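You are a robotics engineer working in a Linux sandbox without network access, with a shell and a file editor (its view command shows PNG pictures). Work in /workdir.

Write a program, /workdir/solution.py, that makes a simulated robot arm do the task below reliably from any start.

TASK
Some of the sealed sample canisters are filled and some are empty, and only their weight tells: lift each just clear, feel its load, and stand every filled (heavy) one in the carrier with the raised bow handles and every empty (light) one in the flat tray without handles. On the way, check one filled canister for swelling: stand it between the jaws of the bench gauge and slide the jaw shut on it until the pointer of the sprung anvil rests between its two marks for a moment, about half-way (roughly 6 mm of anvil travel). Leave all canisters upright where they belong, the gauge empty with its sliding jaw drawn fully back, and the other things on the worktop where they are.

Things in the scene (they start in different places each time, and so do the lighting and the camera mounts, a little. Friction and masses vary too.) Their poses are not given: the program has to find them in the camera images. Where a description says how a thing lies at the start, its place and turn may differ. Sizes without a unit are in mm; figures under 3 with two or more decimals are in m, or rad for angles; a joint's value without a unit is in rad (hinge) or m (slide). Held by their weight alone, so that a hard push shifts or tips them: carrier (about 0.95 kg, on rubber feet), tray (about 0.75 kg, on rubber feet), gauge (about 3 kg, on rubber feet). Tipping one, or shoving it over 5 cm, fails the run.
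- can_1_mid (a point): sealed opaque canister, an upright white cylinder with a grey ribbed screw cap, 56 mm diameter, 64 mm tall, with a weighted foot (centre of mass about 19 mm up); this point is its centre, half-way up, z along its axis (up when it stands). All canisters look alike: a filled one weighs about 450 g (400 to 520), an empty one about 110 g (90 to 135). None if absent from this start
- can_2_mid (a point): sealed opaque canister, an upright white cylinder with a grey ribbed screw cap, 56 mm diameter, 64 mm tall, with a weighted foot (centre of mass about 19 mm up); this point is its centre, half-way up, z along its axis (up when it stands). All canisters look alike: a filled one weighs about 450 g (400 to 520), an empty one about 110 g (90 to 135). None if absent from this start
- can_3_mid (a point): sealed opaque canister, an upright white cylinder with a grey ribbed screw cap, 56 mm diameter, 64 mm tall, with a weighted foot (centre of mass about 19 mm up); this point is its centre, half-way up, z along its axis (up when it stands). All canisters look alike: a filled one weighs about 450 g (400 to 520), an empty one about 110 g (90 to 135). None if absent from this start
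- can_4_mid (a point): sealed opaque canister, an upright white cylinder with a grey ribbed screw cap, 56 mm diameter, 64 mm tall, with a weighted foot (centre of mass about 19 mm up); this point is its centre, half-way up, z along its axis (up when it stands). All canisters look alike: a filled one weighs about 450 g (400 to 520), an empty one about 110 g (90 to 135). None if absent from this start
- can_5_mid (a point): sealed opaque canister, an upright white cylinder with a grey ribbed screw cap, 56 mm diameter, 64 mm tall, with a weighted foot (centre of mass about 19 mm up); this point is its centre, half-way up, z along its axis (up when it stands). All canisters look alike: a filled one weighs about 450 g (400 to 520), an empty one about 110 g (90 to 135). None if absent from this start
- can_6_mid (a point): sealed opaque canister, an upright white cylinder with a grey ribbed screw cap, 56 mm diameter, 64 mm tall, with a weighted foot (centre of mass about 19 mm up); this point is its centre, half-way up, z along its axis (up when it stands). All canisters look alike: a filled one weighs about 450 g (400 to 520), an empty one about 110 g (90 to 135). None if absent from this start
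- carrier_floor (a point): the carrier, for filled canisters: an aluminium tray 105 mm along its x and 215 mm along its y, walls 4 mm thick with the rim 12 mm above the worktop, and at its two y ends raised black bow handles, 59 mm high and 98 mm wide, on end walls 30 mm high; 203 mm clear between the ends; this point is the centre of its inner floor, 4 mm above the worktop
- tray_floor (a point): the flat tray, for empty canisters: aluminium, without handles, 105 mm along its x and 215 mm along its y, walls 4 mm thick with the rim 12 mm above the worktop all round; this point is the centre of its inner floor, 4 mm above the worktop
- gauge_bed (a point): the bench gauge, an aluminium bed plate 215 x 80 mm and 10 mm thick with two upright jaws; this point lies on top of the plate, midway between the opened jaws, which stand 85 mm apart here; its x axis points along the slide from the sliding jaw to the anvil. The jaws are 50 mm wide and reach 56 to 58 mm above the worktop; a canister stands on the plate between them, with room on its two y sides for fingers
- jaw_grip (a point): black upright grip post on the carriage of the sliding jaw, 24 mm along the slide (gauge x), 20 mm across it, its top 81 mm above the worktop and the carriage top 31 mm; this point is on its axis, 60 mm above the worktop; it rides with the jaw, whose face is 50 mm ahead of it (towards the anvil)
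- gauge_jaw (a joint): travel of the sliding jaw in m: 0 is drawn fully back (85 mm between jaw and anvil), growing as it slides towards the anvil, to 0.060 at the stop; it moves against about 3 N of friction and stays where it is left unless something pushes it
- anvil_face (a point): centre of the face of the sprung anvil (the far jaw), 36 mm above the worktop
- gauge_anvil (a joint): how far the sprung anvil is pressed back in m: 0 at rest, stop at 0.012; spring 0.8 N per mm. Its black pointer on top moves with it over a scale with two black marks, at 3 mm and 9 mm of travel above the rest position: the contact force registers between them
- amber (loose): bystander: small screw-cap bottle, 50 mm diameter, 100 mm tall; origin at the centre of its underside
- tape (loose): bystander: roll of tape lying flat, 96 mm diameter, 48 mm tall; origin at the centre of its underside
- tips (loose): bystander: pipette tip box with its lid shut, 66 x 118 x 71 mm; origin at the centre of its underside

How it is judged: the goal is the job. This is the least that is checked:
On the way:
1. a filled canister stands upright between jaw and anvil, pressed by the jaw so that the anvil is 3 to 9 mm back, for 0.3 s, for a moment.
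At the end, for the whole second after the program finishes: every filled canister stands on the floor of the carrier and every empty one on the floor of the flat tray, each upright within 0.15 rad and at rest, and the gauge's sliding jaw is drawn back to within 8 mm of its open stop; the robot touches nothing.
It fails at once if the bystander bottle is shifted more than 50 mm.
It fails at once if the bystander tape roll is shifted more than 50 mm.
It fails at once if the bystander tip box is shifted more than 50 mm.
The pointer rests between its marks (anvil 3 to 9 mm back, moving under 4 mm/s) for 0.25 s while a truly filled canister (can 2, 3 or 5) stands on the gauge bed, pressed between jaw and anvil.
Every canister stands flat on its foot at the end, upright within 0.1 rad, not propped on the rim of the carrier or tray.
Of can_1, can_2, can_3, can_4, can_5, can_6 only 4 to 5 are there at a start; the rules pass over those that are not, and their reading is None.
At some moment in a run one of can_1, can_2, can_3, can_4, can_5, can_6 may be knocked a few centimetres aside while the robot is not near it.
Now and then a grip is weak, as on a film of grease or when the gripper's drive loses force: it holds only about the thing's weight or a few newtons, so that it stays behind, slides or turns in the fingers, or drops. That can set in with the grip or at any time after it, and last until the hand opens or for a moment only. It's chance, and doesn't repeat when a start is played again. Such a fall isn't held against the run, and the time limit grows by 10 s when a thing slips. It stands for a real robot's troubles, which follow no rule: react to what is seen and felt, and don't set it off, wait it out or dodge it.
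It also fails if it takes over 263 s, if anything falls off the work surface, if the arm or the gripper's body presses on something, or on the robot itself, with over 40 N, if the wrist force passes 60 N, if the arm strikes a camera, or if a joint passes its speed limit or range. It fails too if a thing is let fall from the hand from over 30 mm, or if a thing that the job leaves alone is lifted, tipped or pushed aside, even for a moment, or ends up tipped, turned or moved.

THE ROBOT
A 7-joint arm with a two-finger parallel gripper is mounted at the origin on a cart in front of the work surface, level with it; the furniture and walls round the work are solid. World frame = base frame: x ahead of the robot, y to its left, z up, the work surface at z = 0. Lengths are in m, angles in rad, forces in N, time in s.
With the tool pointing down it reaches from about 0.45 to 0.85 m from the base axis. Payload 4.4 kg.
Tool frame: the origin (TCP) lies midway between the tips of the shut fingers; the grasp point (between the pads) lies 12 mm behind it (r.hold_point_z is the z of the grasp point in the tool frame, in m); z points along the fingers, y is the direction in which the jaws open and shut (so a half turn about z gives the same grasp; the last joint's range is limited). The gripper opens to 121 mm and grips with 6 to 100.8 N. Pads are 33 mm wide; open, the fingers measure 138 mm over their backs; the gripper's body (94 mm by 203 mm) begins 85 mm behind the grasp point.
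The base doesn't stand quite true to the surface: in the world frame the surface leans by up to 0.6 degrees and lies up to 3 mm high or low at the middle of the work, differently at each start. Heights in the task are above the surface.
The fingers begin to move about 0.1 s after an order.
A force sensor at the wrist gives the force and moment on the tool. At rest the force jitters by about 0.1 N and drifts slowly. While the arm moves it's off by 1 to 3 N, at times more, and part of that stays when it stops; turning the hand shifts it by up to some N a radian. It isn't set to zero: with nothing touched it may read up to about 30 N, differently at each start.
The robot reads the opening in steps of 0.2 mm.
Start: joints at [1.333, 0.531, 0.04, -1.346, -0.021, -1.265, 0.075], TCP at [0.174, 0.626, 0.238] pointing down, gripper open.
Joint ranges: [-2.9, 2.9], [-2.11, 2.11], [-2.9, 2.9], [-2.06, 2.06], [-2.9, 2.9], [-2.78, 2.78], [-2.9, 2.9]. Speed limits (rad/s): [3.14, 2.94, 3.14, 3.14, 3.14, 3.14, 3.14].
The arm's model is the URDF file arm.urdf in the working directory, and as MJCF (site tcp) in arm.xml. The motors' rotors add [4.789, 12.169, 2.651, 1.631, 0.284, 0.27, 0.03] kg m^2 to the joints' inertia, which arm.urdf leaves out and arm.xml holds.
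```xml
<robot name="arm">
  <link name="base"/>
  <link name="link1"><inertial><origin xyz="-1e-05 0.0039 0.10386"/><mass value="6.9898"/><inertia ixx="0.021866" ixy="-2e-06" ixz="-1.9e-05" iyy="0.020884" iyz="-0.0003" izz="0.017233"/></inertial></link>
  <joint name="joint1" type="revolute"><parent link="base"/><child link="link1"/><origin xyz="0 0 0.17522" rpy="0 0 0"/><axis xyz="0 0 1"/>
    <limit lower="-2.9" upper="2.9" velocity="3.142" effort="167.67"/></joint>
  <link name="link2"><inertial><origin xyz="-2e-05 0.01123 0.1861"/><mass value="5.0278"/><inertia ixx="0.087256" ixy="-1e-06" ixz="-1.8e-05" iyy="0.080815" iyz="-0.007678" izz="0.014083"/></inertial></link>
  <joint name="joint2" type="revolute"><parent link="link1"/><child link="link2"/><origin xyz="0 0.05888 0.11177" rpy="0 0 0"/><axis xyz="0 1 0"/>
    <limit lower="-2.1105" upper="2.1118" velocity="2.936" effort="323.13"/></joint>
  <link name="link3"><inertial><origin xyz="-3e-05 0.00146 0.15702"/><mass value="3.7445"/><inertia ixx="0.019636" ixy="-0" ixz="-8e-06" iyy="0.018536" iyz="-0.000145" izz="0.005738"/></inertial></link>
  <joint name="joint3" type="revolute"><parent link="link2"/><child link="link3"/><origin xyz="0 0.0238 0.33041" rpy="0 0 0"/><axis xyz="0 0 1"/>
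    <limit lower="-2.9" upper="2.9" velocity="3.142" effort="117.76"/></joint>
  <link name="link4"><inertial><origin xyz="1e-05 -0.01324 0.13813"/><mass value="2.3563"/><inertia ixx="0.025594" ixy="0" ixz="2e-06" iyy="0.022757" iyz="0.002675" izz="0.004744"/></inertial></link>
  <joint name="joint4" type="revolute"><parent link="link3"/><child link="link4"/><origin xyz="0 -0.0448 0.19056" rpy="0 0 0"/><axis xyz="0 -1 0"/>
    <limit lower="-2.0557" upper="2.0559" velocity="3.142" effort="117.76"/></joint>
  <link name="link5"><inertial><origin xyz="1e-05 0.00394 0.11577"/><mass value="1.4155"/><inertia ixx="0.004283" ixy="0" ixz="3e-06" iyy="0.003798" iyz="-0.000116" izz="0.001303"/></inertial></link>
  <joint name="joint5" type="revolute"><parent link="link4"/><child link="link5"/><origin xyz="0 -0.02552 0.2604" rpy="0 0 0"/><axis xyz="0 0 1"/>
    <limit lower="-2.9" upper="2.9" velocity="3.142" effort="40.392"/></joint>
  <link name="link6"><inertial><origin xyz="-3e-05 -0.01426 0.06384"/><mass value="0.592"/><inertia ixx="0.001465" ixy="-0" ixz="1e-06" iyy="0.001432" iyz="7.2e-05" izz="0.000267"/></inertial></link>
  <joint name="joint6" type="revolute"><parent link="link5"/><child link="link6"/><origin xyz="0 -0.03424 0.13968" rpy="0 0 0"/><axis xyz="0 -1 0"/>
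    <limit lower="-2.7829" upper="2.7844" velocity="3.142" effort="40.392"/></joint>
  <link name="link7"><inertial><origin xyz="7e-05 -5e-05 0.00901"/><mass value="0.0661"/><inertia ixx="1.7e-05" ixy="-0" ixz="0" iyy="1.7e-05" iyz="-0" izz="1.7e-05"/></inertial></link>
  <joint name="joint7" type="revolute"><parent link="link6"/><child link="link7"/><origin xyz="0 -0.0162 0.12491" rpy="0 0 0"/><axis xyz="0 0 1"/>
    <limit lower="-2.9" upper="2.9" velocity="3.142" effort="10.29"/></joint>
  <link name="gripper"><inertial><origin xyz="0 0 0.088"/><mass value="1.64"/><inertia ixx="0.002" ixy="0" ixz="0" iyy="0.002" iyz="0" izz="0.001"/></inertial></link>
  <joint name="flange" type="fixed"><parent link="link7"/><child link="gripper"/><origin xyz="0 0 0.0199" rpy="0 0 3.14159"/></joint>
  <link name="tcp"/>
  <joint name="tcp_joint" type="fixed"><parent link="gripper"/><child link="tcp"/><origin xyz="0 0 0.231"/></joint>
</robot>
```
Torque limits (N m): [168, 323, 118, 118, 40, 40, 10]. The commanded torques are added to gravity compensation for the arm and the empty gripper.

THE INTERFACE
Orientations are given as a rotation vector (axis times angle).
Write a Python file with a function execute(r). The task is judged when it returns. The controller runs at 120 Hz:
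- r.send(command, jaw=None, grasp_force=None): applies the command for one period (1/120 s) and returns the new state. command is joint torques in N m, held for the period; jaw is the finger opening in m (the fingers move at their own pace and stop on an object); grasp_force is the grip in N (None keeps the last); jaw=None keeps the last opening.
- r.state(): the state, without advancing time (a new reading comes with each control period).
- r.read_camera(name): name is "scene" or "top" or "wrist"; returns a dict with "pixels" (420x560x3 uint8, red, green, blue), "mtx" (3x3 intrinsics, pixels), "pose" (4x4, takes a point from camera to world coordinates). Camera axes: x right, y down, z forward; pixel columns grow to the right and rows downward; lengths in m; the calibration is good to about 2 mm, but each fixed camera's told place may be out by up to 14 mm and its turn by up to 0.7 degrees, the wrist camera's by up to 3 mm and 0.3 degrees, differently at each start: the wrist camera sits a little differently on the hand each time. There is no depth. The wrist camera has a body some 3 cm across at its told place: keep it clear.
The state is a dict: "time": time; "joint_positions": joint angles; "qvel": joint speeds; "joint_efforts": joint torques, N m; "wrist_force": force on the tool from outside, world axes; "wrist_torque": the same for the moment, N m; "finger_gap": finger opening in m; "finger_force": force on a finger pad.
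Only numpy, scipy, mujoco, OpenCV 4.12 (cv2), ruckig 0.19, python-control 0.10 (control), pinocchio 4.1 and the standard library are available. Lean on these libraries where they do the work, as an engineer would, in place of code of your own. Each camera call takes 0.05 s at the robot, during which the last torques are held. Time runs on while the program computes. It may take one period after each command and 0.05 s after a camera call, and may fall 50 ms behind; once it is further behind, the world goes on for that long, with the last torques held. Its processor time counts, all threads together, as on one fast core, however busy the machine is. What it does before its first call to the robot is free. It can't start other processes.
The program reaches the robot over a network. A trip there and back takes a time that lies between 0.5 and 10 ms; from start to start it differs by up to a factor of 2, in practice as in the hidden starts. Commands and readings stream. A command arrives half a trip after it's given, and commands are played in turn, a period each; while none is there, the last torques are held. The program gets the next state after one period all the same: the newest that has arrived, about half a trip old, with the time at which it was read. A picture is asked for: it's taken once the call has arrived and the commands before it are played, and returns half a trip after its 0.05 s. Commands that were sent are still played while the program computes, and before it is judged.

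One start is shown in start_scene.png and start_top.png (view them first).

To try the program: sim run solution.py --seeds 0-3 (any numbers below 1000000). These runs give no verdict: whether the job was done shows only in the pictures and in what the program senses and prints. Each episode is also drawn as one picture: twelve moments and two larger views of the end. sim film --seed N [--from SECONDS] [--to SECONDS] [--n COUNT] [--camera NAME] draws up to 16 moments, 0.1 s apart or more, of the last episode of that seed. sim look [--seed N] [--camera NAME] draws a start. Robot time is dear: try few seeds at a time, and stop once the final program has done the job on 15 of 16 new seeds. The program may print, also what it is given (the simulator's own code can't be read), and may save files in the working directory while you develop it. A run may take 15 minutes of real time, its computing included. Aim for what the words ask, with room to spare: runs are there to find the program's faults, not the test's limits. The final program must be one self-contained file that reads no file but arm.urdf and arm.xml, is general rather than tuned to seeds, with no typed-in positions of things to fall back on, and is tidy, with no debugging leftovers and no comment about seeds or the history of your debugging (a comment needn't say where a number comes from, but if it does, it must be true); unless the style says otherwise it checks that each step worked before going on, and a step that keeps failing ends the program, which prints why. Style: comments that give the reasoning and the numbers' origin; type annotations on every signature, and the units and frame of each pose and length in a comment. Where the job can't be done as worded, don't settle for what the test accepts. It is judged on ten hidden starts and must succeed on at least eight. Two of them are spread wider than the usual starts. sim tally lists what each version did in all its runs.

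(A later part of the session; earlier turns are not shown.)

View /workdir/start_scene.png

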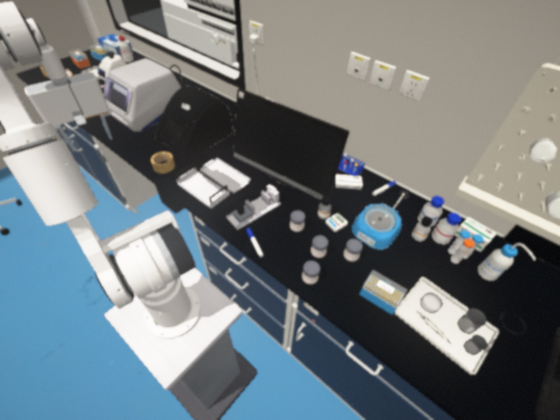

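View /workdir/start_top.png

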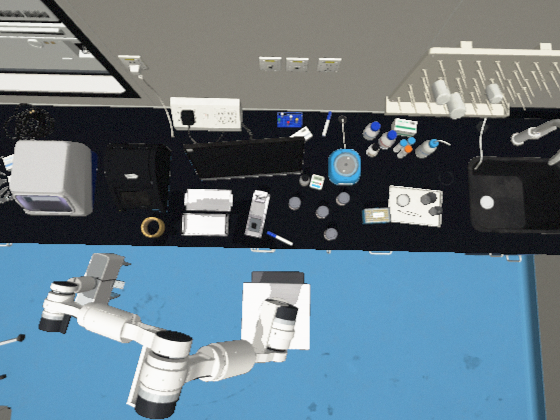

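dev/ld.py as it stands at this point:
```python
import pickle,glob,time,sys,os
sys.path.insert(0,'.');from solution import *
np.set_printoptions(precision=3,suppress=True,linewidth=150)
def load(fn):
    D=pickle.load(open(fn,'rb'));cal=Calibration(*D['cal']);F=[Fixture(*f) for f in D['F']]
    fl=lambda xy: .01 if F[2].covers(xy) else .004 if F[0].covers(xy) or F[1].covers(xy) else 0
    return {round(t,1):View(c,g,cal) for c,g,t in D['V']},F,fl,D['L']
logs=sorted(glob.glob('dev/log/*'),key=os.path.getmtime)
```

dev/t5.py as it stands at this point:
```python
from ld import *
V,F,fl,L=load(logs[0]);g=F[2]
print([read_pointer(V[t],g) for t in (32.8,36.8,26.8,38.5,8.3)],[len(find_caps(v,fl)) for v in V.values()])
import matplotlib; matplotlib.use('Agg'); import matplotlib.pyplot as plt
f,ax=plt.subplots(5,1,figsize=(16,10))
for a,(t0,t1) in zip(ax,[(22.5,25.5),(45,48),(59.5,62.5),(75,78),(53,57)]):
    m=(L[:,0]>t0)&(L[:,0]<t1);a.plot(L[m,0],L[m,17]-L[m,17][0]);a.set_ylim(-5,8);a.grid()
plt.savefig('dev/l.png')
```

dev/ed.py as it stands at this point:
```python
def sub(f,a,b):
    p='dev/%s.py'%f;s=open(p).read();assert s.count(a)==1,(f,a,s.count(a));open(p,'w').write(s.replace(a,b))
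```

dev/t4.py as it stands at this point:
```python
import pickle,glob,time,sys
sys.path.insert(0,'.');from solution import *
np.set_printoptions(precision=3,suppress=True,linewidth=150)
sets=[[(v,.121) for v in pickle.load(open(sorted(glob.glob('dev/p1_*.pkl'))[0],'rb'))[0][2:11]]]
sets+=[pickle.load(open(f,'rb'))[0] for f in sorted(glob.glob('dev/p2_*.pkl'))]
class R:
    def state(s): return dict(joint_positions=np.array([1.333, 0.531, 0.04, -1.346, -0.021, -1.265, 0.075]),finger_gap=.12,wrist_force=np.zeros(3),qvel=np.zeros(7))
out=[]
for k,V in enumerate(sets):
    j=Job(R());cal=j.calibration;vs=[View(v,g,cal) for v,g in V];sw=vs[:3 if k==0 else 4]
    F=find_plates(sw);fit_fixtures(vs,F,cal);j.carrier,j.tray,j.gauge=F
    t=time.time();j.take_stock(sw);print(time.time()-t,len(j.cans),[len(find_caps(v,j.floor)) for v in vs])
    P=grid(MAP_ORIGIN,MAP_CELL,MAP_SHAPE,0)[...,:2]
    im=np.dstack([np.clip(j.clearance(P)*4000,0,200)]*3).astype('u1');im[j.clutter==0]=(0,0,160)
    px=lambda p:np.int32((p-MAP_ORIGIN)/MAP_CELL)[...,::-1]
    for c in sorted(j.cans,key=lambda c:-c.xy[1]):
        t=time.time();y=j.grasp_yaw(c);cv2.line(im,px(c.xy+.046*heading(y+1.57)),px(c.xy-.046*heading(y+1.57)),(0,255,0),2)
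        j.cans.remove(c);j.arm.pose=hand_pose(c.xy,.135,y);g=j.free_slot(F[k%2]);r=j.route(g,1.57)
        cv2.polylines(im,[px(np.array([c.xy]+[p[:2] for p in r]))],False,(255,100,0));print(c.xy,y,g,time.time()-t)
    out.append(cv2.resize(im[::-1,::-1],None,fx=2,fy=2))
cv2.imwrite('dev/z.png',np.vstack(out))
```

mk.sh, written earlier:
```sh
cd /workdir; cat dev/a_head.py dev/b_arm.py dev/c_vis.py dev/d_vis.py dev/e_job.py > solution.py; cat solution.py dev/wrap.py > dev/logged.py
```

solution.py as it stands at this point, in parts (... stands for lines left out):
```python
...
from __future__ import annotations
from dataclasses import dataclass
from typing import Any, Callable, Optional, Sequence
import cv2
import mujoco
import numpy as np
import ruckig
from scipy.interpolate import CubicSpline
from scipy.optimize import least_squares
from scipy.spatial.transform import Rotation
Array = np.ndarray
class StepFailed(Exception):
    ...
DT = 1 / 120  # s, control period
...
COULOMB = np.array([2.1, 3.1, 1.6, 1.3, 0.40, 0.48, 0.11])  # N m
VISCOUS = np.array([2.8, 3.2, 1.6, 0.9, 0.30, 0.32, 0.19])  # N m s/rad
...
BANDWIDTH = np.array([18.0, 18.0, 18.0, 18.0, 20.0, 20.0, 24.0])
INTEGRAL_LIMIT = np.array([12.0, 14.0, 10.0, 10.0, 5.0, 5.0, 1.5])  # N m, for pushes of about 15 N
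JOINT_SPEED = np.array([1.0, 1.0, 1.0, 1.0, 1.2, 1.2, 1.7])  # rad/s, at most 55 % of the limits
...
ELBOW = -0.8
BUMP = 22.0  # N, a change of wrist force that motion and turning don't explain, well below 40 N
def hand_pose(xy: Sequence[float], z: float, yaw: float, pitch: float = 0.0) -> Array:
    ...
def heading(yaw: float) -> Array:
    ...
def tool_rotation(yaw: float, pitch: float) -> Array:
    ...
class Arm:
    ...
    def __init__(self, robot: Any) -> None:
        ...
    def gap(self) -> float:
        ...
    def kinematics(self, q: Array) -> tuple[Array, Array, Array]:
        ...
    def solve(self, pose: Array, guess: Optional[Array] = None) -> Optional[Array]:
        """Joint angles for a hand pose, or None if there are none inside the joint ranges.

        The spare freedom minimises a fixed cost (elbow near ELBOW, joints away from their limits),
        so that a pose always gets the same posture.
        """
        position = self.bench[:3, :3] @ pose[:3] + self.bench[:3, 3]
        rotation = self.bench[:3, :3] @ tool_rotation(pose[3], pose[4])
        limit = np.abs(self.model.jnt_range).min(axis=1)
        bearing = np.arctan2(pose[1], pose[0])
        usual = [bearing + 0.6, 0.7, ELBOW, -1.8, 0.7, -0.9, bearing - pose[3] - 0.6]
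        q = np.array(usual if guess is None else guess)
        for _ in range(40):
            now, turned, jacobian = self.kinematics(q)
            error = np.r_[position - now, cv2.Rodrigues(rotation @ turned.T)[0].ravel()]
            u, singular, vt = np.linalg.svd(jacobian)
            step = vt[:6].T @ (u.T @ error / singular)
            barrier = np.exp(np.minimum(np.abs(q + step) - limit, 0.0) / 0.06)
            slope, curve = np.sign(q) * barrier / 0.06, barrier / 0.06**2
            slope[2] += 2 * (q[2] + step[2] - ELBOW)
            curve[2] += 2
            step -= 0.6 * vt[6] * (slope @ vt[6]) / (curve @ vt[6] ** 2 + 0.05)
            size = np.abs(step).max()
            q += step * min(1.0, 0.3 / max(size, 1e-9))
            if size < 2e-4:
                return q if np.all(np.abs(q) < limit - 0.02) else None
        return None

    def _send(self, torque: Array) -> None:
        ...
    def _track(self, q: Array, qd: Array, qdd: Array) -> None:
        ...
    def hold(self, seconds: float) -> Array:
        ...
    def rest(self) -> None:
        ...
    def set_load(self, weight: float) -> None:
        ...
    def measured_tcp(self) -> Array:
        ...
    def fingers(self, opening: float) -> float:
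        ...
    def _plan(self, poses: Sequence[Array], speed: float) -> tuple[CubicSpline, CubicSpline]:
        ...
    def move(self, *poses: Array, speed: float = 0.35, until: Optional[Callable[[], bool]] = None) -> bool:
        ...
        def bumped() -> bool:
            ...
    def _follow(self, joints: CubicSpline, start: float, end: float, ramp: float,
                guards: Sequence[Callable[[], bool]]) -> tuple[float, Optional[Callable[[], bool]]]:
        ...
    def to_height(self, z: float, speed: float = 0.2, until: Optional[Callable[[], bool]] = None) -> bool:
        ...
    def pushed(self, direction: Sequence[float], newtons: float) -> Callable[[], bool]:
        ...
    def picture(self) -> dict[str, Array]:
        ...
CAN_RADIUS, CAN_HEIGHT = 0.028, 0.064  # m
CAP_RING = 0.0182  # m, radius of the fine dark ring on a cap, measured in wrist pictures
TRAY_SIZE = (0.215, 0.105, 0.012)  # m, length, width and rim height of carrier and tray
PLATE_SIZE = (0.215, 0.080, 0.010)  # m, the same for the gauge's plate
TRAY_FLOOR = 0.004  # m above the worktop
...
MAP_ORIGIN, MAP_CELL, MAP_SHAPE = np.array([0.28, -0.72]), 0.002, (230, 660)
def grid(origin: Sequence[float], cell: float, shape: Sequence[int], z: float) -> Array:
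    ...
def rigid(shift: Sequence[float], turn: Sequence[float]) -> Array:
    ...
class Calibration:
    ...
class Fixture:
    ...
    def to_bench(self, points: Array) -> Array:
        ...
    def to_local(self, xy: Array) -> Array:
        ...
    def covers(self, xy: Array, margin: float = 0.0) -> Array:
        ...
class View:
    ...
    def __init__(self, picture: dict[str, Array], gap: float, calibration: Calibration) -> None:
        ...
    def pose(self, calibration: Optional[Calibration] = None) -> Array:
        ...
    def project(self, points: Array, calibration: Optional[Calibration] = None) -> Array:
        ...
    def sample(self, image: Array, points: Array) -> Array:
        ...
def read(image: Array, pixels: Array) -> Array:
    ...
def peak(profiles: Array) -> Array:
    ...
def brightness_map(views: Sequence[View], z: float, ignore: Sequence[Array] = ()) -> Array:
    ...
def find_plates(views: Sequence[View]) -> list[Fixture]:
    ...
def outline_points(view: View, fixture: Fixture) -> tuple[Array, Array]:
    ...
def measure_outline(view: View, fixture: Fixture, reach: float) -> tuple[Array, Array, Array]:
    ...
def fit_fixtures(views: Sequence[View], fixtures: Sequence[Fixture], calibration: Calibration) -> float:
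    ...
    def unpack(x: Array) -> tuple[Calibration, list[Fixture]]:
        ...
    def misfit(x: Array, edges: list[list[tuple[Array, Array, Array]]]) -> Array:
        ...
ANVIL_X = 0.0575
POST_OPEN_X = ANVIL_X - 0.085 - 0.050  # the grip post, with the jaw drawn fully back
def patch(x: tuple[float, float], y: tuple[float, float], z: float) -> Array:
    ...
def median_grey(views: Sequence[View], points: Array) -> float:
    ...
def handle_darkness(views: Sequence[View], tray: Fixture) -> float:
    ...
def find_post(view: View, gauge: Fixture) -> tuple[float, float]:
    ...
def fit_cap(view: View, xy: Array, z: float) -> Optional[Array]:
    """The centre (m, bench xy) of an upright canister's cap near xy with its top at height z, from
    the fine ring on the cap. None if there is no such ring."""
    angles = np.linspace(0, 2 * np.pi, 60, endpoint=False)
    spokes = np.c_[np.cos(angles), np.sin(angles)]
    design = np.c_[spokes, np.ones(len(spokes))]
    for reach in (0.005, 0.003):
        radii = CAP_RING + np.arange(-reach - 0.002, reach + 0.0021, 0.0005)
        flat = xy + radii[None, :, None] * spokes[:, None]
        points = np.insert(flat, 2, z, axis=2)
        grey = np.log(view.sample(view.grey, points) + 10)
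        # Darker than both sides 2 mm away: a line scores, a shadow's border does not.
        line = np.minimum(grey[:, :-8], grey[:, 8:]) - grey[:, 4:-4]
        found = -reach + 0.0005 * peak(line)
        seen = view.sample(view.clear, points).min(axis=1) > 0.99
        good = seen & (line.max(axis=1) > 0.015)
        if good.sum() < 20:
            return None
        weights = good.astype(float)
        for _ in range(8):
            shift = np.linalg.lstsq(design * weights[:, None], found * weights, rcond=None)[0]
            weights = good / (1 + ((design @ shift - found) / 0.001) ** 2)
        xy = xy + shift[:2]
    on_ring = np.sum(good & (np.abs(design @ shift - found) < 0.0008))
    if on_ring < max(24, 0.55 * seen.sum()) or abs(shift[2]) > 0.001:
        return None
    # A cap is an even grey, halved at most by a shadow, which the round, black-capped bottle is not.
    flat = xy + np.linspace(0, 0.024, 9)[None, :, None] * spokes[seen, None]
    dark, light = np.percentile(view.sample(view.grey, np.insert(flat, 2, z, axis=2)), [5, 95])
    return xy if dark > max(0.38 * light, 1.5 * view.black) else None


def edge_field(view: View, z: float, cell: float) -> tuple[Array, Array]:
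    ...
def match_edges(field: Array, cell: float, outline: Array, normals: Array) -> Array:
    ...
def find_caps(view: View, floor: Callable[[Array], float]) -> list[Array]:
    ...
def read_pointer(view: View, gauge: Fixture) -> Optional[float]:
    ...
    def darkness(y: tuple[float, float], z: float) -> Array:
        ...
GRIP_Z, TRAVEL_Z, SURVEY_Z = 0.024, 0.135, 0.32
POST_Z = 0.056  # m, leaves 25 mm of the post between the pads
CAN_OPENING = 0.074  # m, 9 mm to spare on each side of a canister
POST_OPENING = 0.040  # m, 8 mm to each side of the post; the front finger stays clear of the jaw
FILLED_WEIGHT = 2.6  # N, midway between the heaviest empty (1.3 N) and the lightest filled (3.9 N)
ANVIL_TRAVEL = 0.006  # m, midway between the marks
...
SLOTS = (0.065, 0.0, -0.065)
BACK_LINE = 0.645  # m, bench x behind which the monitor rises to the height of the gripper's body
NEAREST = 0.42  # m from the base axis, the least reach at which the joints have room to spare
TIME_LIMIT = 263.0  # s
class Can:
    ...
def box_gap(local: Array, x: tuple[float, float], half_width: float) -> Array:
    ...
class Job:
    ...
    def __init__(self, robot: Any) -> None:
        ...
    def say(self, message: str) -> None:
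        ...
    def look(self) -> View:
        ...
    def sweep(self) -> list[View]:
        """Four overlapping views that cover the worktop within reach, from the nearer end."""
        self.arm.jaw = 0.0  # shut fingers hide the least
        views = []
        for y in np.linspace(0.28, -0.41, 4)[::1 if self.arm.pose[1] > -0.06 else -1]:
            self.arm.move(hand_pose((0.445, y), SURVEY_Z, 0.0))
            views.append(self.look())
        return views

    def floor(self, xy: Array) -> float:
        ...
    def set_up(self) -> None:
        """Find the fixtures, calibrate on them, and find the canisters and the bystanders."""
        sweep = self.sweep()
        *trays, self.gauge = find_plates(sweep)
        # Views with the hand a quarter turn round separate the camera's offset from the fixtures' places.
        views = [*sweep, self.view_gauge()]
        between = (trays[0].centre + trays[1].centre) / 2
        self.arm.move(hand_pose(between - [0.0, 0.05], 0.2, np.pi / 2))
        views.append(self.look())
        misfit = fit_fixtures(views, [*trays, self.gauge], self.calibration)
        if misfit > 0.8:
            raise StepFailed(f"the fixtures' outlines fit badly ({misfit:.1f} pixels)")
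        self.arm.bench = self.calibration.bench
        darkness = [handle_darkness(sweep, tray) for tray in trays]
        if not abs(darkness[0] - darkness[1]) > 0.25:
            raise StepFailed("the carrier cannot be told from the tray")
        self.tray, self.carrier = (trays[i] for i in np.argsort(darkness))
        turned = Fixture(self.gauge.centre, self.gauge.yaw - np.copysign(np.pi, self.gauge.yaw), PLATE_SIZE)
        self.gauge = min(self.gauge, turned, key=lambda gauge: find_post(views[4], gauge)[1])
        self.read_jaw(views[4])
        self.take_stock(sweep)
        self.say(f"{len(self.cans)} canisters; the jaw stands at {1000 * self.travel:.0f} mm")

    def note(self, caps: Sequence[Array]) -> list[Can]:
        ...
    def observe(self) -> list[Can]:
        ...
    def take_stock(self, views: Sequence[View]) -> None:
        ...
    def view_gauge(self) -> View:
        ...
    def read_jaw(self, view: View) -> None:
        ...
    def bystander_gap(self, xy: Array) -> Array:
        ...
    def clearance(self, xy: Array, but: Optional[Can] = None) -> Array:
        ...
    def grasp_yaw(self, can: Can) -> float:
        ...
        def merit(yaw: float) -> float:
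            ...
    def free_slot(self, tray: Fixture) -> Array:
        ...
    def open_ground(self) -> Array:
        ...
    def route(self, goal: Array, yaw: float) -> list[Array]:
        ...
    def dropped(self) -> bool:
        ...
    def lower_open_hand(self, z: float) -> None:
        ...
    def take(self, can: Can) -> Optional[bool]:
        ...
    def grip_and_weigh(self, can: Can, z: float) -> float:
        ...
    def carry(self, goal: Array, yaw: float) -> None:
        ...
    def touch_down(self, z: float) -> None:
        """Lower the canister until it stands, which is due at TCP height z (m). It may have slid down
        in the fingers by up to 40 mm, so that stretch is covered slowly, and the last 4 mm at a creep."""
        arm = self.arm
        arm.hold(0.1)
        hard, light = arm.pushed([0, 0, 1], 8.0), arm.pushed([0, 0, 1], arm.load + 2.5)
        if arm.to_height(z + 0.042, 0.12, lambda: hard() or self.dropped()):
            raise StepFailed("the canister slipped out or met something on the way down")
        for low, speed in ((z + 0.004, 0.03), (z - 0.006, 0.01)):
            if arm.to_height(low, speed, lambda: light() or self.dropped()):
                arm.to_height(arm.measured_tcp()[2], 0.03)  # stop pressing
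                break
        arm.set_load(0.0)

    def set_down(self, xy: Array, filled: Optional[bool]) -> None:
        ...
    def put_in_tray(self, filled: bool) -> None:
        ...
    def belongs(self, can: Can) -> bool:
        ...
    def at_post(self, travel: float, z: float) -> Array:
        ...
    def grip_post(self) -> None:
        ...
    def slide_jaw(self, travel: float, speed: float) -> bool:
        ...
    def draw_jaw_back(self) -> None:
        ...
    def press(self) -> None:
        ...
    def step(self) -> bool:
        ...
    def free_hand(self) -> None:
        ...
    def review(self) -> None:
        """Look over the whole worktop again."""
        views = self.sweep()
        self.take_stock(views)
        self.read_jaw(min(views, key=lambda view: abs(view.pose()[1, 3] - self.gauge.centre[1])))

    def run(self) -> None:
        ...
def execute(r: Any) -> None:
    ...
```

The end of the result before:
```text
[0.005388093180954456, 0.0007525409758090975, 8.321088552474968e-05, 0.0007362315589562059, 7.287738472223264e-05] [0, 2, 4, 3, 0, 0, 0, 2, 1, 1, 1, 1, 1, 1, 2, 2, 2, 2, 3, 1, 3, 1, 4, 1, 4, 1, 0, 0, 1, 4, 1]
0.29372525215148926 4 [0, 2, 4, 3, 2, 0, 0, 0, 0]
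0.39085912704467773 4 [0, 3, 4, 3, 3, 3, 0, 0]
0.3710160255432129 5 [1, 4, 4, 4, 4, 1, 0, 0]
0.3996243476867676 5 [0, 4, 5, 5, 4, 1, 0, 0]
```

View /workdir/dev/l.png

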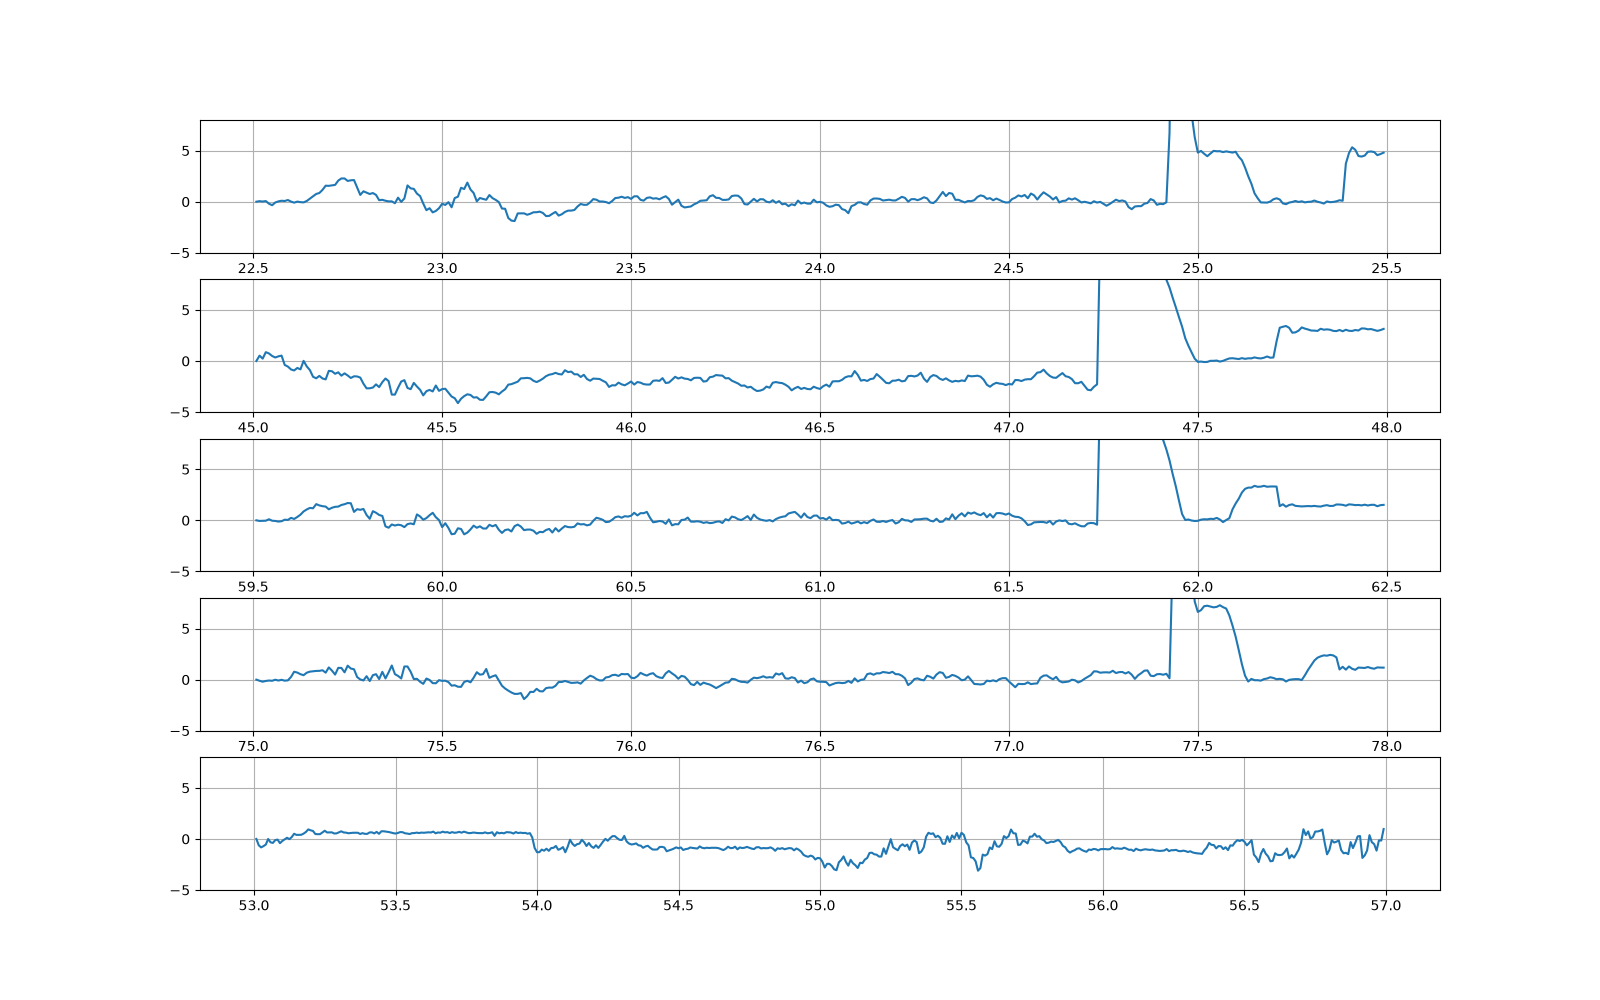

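```bash
cd /workdir; cat > dev/t5.py <<'E'
from ld import *
import solution,inspect
src=inspect.getsource(solution.fit_cap).replace("    if on_ring <","    print('   ',xy,on_ring,seen.sum(),shift[2],np.median(line.max(1)),view.black)\n    if on_ring <").replace("    return xy if dark","    print(dark,light)\n    return xy if dark").replace("            return None\n        weights","            print('few',good.sum(),seen.sum());return None\n        weights")
exec(src)
V,F,fl,L=load(logs[0]);g=F[2]
cs=find_caps(V[4.7],fl);ct=find_caps(V[100.7],fl)
o=[]
for t,C in ((6.1,cs),(99.3,ct),(96.9,ct)):
  for c in C:
    z=.064+fl(c);print(t,c,fit_cap(V[t],c+.001,z));P=grid(c-.04,.0004,(200,200),z);im=V[t].sample(V[t].grey,P);o.append(np.clip(im*120/np.median(im[80:120,80:120]),0,255))
cv2.imwrite('dev/z.png',cv2.resize(np.vstack([np.hstack(o[k:k+4]) for k in (0,4,8)]),None,fx=1.6,fy=1.6))
E
python dev/t5.py
```

View /workdir/dev/z.png

```text
    [ 0.372 -0.334] 25 60 8.850190560639159e-05 0.014406204 20.33333396911621
6.1 [ 0.372 -0.334] None
    [ 0.46 -0.17] 56 60 1.4244916583287674e-05 0.07128072 20.33333396911621
138.81820373535157 155.0837661743164
6.1 [ 0.46 -0.17] [ 0.46 -0.17]
    [ 0.523 -0.472] 59 60 0.00011599798106133278 0.031266928 20.33333396911621
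86.47317237854004 90.96585273742676
6.1 [ 0.523 -0.472] [ 0.523 -0.472]
    [ 0.537 -0.275] 60 60 8.186625068126961e-05 0.09254098 20.33333396911621
143.4474884033203 163.6666572570801
6.1 [ 0.537 -0.276] [ 0.537 -0.275]
few 0 0
99.3 [0.382 0.243] None
    [0.384 0.178] 23 60 4.401271566935495e-05 0.012603998 21.0
99.3 [0.384 0.178] None
few 0 0
99.3 [0.381 0.308] None
    [0.505 0.287] 60 60 4.958478663259048e-05 0.09075379 21.0
136.70989151000975 153.93950653076172
99.3 [0.505 0.287] [0.505 0.287]
    [0.382 0.243] 60 60 0.00011538507898398157 0.20008469 23.66666603088379
119.91290664672852 146.2078887939453
96.9 [0.382 0.243] [0.382 0.243]
    [0.384 0.178] 60 60 0.00012249388414718076 0.034248352 23.66666603088379
72.3141902923584 76.11175117492675
96.9 [0.384 0.178] [0.384 0.178]
    [0.381 0.308] 60 60 0.00010218671357799426 0.21169305 23.66666603088379
120.86826171875 149.81277465820312
96.9 [0.381 0.308] [0.381 0.308]
    [0.505 0.287] 60 60 6.659026430425943e-05 0.12214899 23.66666603088379
115.6924545288086 134.9901138305664
96.9 [0.505 0.287] [0.505 0.287]
[ WARN:0@1.493] global loadsave.cpp:1063 imwrite_ Unsupported depth image for selected encoder is fallbacked to CV_8U.
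```

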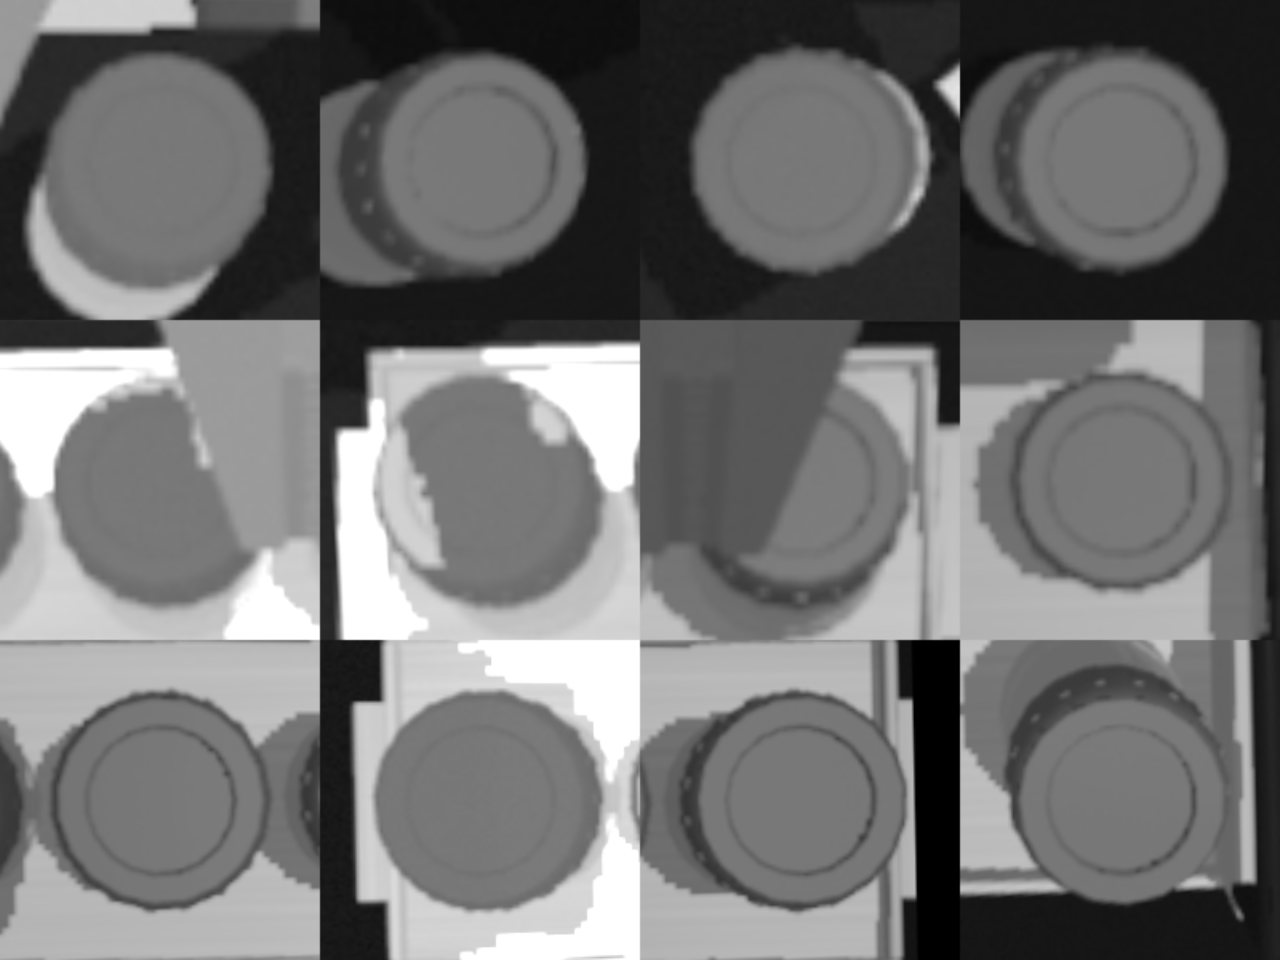

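```bash
cd /workdir; cat > dev/e2.py <<'E'
from ed import sub
sub('d_vis','''    angles = np.linspace(0, 2 * np.pi, 60, endpoint=False)
    spokes = np.c_[np.cos(angles), np.sin(angles)]
''','''    rays = heading(np.linspace(0, 2 * np.pi, 180, endpoint=False)).T
    spokes = rays[1::3]  # each the mean of three rays, because in shadow the ring is barely above the noise
''')
sub('d_vis','''        flat = xy + radii[None, :, None] * spokes[:, None]
        points = np.insert(flat, 2, z, axis=2)
        grey = np.log(view.sample(view.grey, points) + 10)
''','''        points = np.insert(xy + radii[None, :, None] * rays[:, None], 2, z, axis=2)
        grey = np.log(view.sample(view.grey, points).reshape(len(spokes), 3, -1).mean(axis=1) + 10)
''')
sub('d_vis',"seen = view.sample(view.clear, points).min","seen = view.sample(view.clear, points[1::3]).min")
sub('d_vis',"> 0.015)","> 0.007)")
sub('e_job','Four overlapping','Five overlapping')
sub('e_job','np.linspace(0.28, -0.41, 4)[::1 if self.arm.pose[1] > -0.06 else -1]','np.linspace(0.35, -0.41, 5)[::1 if self.arm.pose[1] > -0.03 else -1]')
sub('e_job','find_post(views[4], gauge)','find_post(over_gauge, gauge)')
sub('e_job','self.read_jaw(views[4])','self.read_jaw(over_gauge)')
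sub('e_job','''        views = [*sweep, self.view_gauge()]
''','''        over_gauge = self.view_gauge()
''')
sub('e_job','''        views.append(self.look())
        misfit = fit_fixtures(views,''','''        misfit = fit_fixtures([*sweep, over_gauge, self.look()],''')
sub('e_job','''        arm.hold(0.1)
        hard, light = arm.pushed([0, 0, 1], 8.0), arm.pushed([0, 0, 1], arm.load + 2.5)
''','''        hanging = arm.hold(0.2)[2]
        hard, light = arm.pushed([0, 0, 1], 8.0), arm.pushed([0, 0, 1], arm.load + 3.0)
''')
sub('e_job','''        for low, speed in ((z + 0.004, 0.03), (z - 0.006, 0.01)):
            if arm.to_height(low, speed, lambda: light() or self.dropped()):
                arm.to_height(arm.measured_tcp()[2], 0.03)  # stop pressing
                break
''','''        while arm.pose[2] > z - 0.005 and not self.dropped():
            low, speed = (z + 0.004, 0.03) if arm.pose[2] > z + 0.005 else (z - 0.006, 0.01)
            # The sensor is noisy in motion, so a touch only counts if it is still felt at rest.
            if arm.to_height(low, speed, lambda: light() or self.dropped()):
                if arm.hold(0.1)[2] - hanging > arm.load + 1.0:
                    arm.to_height(arm.measured_tcp()[2], 0.03)  # stop pressing
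                    break
''')
sub('e_job','''        views = self.sweep()
        self.take_stock(views)
''','''        known, views = list(self.cans), self.sweep()
        self.take_stock(views)
        for can in known:  # a cap in deep shadow can be missed from afar, so look at each lost one closely
            if can not in self.cans and len(self.cans) < self.count:
                self.arm.jaw = CAN_OPENING
                self.arm.move(hand_pose(can.xy, TRAVEL_Z, 0.0))
                self.cans.append(can)
                if can not in self.observe() and can in self.cans:
                    self.cans.remove(can)
''')
E
python dev/e2.py; sh dev/mk.sh; cat > dev/t5.py <<'E'
from ld import *
for fn in logs:
    V,F,fl,L=load(fn);print({t:len(find_caps(v,fl)) for t,v in V.items()})
E
python dev/t5.py;python dev/t4.py | grep -v '^\['; sim run dev/logged.py --seeds 1-4
```

```text
{1.9: 0, 3.3: 2, 4.7: 4, 6.1: 4, 8.3: 0, 9.8: 0, 15.5: 0, 16.6: 2, 26.8: 1, 32.8: 1, 36.8: 1, 38.5: 1, 49.2: 1, 51.5: 1, 63.6: 2, 66.5: 2, 66.9: 2, 74.9: 2, 79.3: 3, 82.2: 1, 90.9: 3, 91.8: 1, 96.9: 4, 99.3: 2, 100.7: 4, 102.0: 1, 103.4: 0, 104.0: 0, 105.4: 1, 106.8: 4, 108.2: 2}
0.347930908203125 4 [0, 3, 4, 3, 2, 0, 0, 0, 0]
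0.30884313583374023 4 [0, 3, 4, 3, 3, 3, 0, 0]
0.3318612575531006 5 [1, 4, 4, 4, 4, 1, 0, 0]
0.4145069122314453 5 [0, 4, 5, 5, 4, 1, 0, 0]
seed 1: ran (117.56 s, 1.2 s of it while the program computed)
  peaks (forces smoothed over 0.04 s; joint_speed as a share of its limit): {'wrist_N': 10.37, 'joint_speed': 0.54}
  printed:
      10.5 s  4 canisters; the jaw stands at 31 mm
      16.8 s  jaw drawn back to 0.3 mm
      22.8 s  empty canister, 1.2 N
      37.6 s  filled canister, 5.0 N
      50.2 s  the pointer shows 5.8 mm
      54.3 s  jaw drawn back to 1.0 mm
      60.6 s  filled canister, 5.3 N
      75.6 s  empty canister, 1.3 N
      86.5 s  a canister is no longer where it was
     100.8 s  empty canister, 1.3 N
     115.7 s  done: 1 filled in the carrier, 3 empty in the tray
    dev/log/26448882332.pkl
seed 2: ran (132.54 s, 1.33 s of it while the program computed)
  peaks (forces smoothed over 0.04 s; joint_speed as a share of its limit): {'wrist_N': 11.72, 'joint_speed': 0.54}
  printed:
      10.4 s  5 canisters; the jaw stands at 24 mm
      16.4 s  jaw drawn back to 1.5 mm
      22.2 s  empty canister, 1.1 N
      36.1 s  empty canister, 1.5 N
      50.8 s  filled canister, 5.0 N
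      63.6 s  the pointer shows 5.7 mm
      67.7 s  jaw drawn back to 2.3 mm
      74.0 s  filled canister, 5.0 N
      88.3 s  filled canister, 4.1 N
     101.8 s  empty canister, 1.6 N
     114.9 s  empty canister, 1.4 N
     130.5 s  done: 2 filled in the carrier, 3 empty in the tray
    dev/log/26476593463.pkl
seed 3: ran (115.84 s, 1.35 s of it while the program computed)
  peaks (forces smoothed over 0.04 s; joint_speed as a share of its limit): {'wrist_N': 13.05, 'joint_speed': 0.54}
  printed:
      10.8 s  4 canisters; the jaw stands at 9 mm
      16.4 s  jaw drawn back to 3.0 mm
      22.5 s  empty canister, 1.5 N
      36.6 s  filled canister, 4.9 N
      48.9 s  the pointer shows 5.6 mm
      53.0 s  jaw drawn back to 2.5 mm
      59.3 s  filled canister, 5.0 N
      69.3 s  a canister is no longer where it was
      83.3 s  empty canister, 1.3 N
      98.7 s  empty canister, 1.3 N
     114.0 s  done: 1 filled in the carrier, 3 empty in the tray
    dev/log/26442340099.pkl
seed 4: ran (136.09 s, 1.39 s of it while the program computed)
  peaks (forces smoothed over 0.04 s; joint_speed as a share of its limit): {'wrist_N': 19.7, 'joint_speed': 0.54}
  printed:
      10.6 s  5 canisters; the jaw stands at 13 mm
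      16.5 s  jaw drawn back to 0.3 mm
      22.6 s  empty canister, 1.2 N
      37.0 s  filled canister, 5.0 N
      49.9 s  the pointer shows 5.2 mm
      53.9 s  jaw drawn back to 1.3 mm
      59.8 s  the canister slipped out as it was lifted
      74.3 s  filled canister, 5.0 N
      88.2 s  empty canister, 1.0 N
     103.2 s  filled canister, 4.6 N
     119.4 s  filled canister, 5.0 N
     134.2 s  done: 3 filled in the carrier, 2 empty in the tray
    dev/log/26555527992.pkl
seed 1 drawn, picture: /workdir/pics/film_11_1.png
seed 2 drawn, picture: /workdir/pics/film_11_2.png
seed 3 drawn, picture: /workdir/pics/film_11_3.png
seed 4 drawn, picture: /workdir/pics/film_11_4.png
4 run
```

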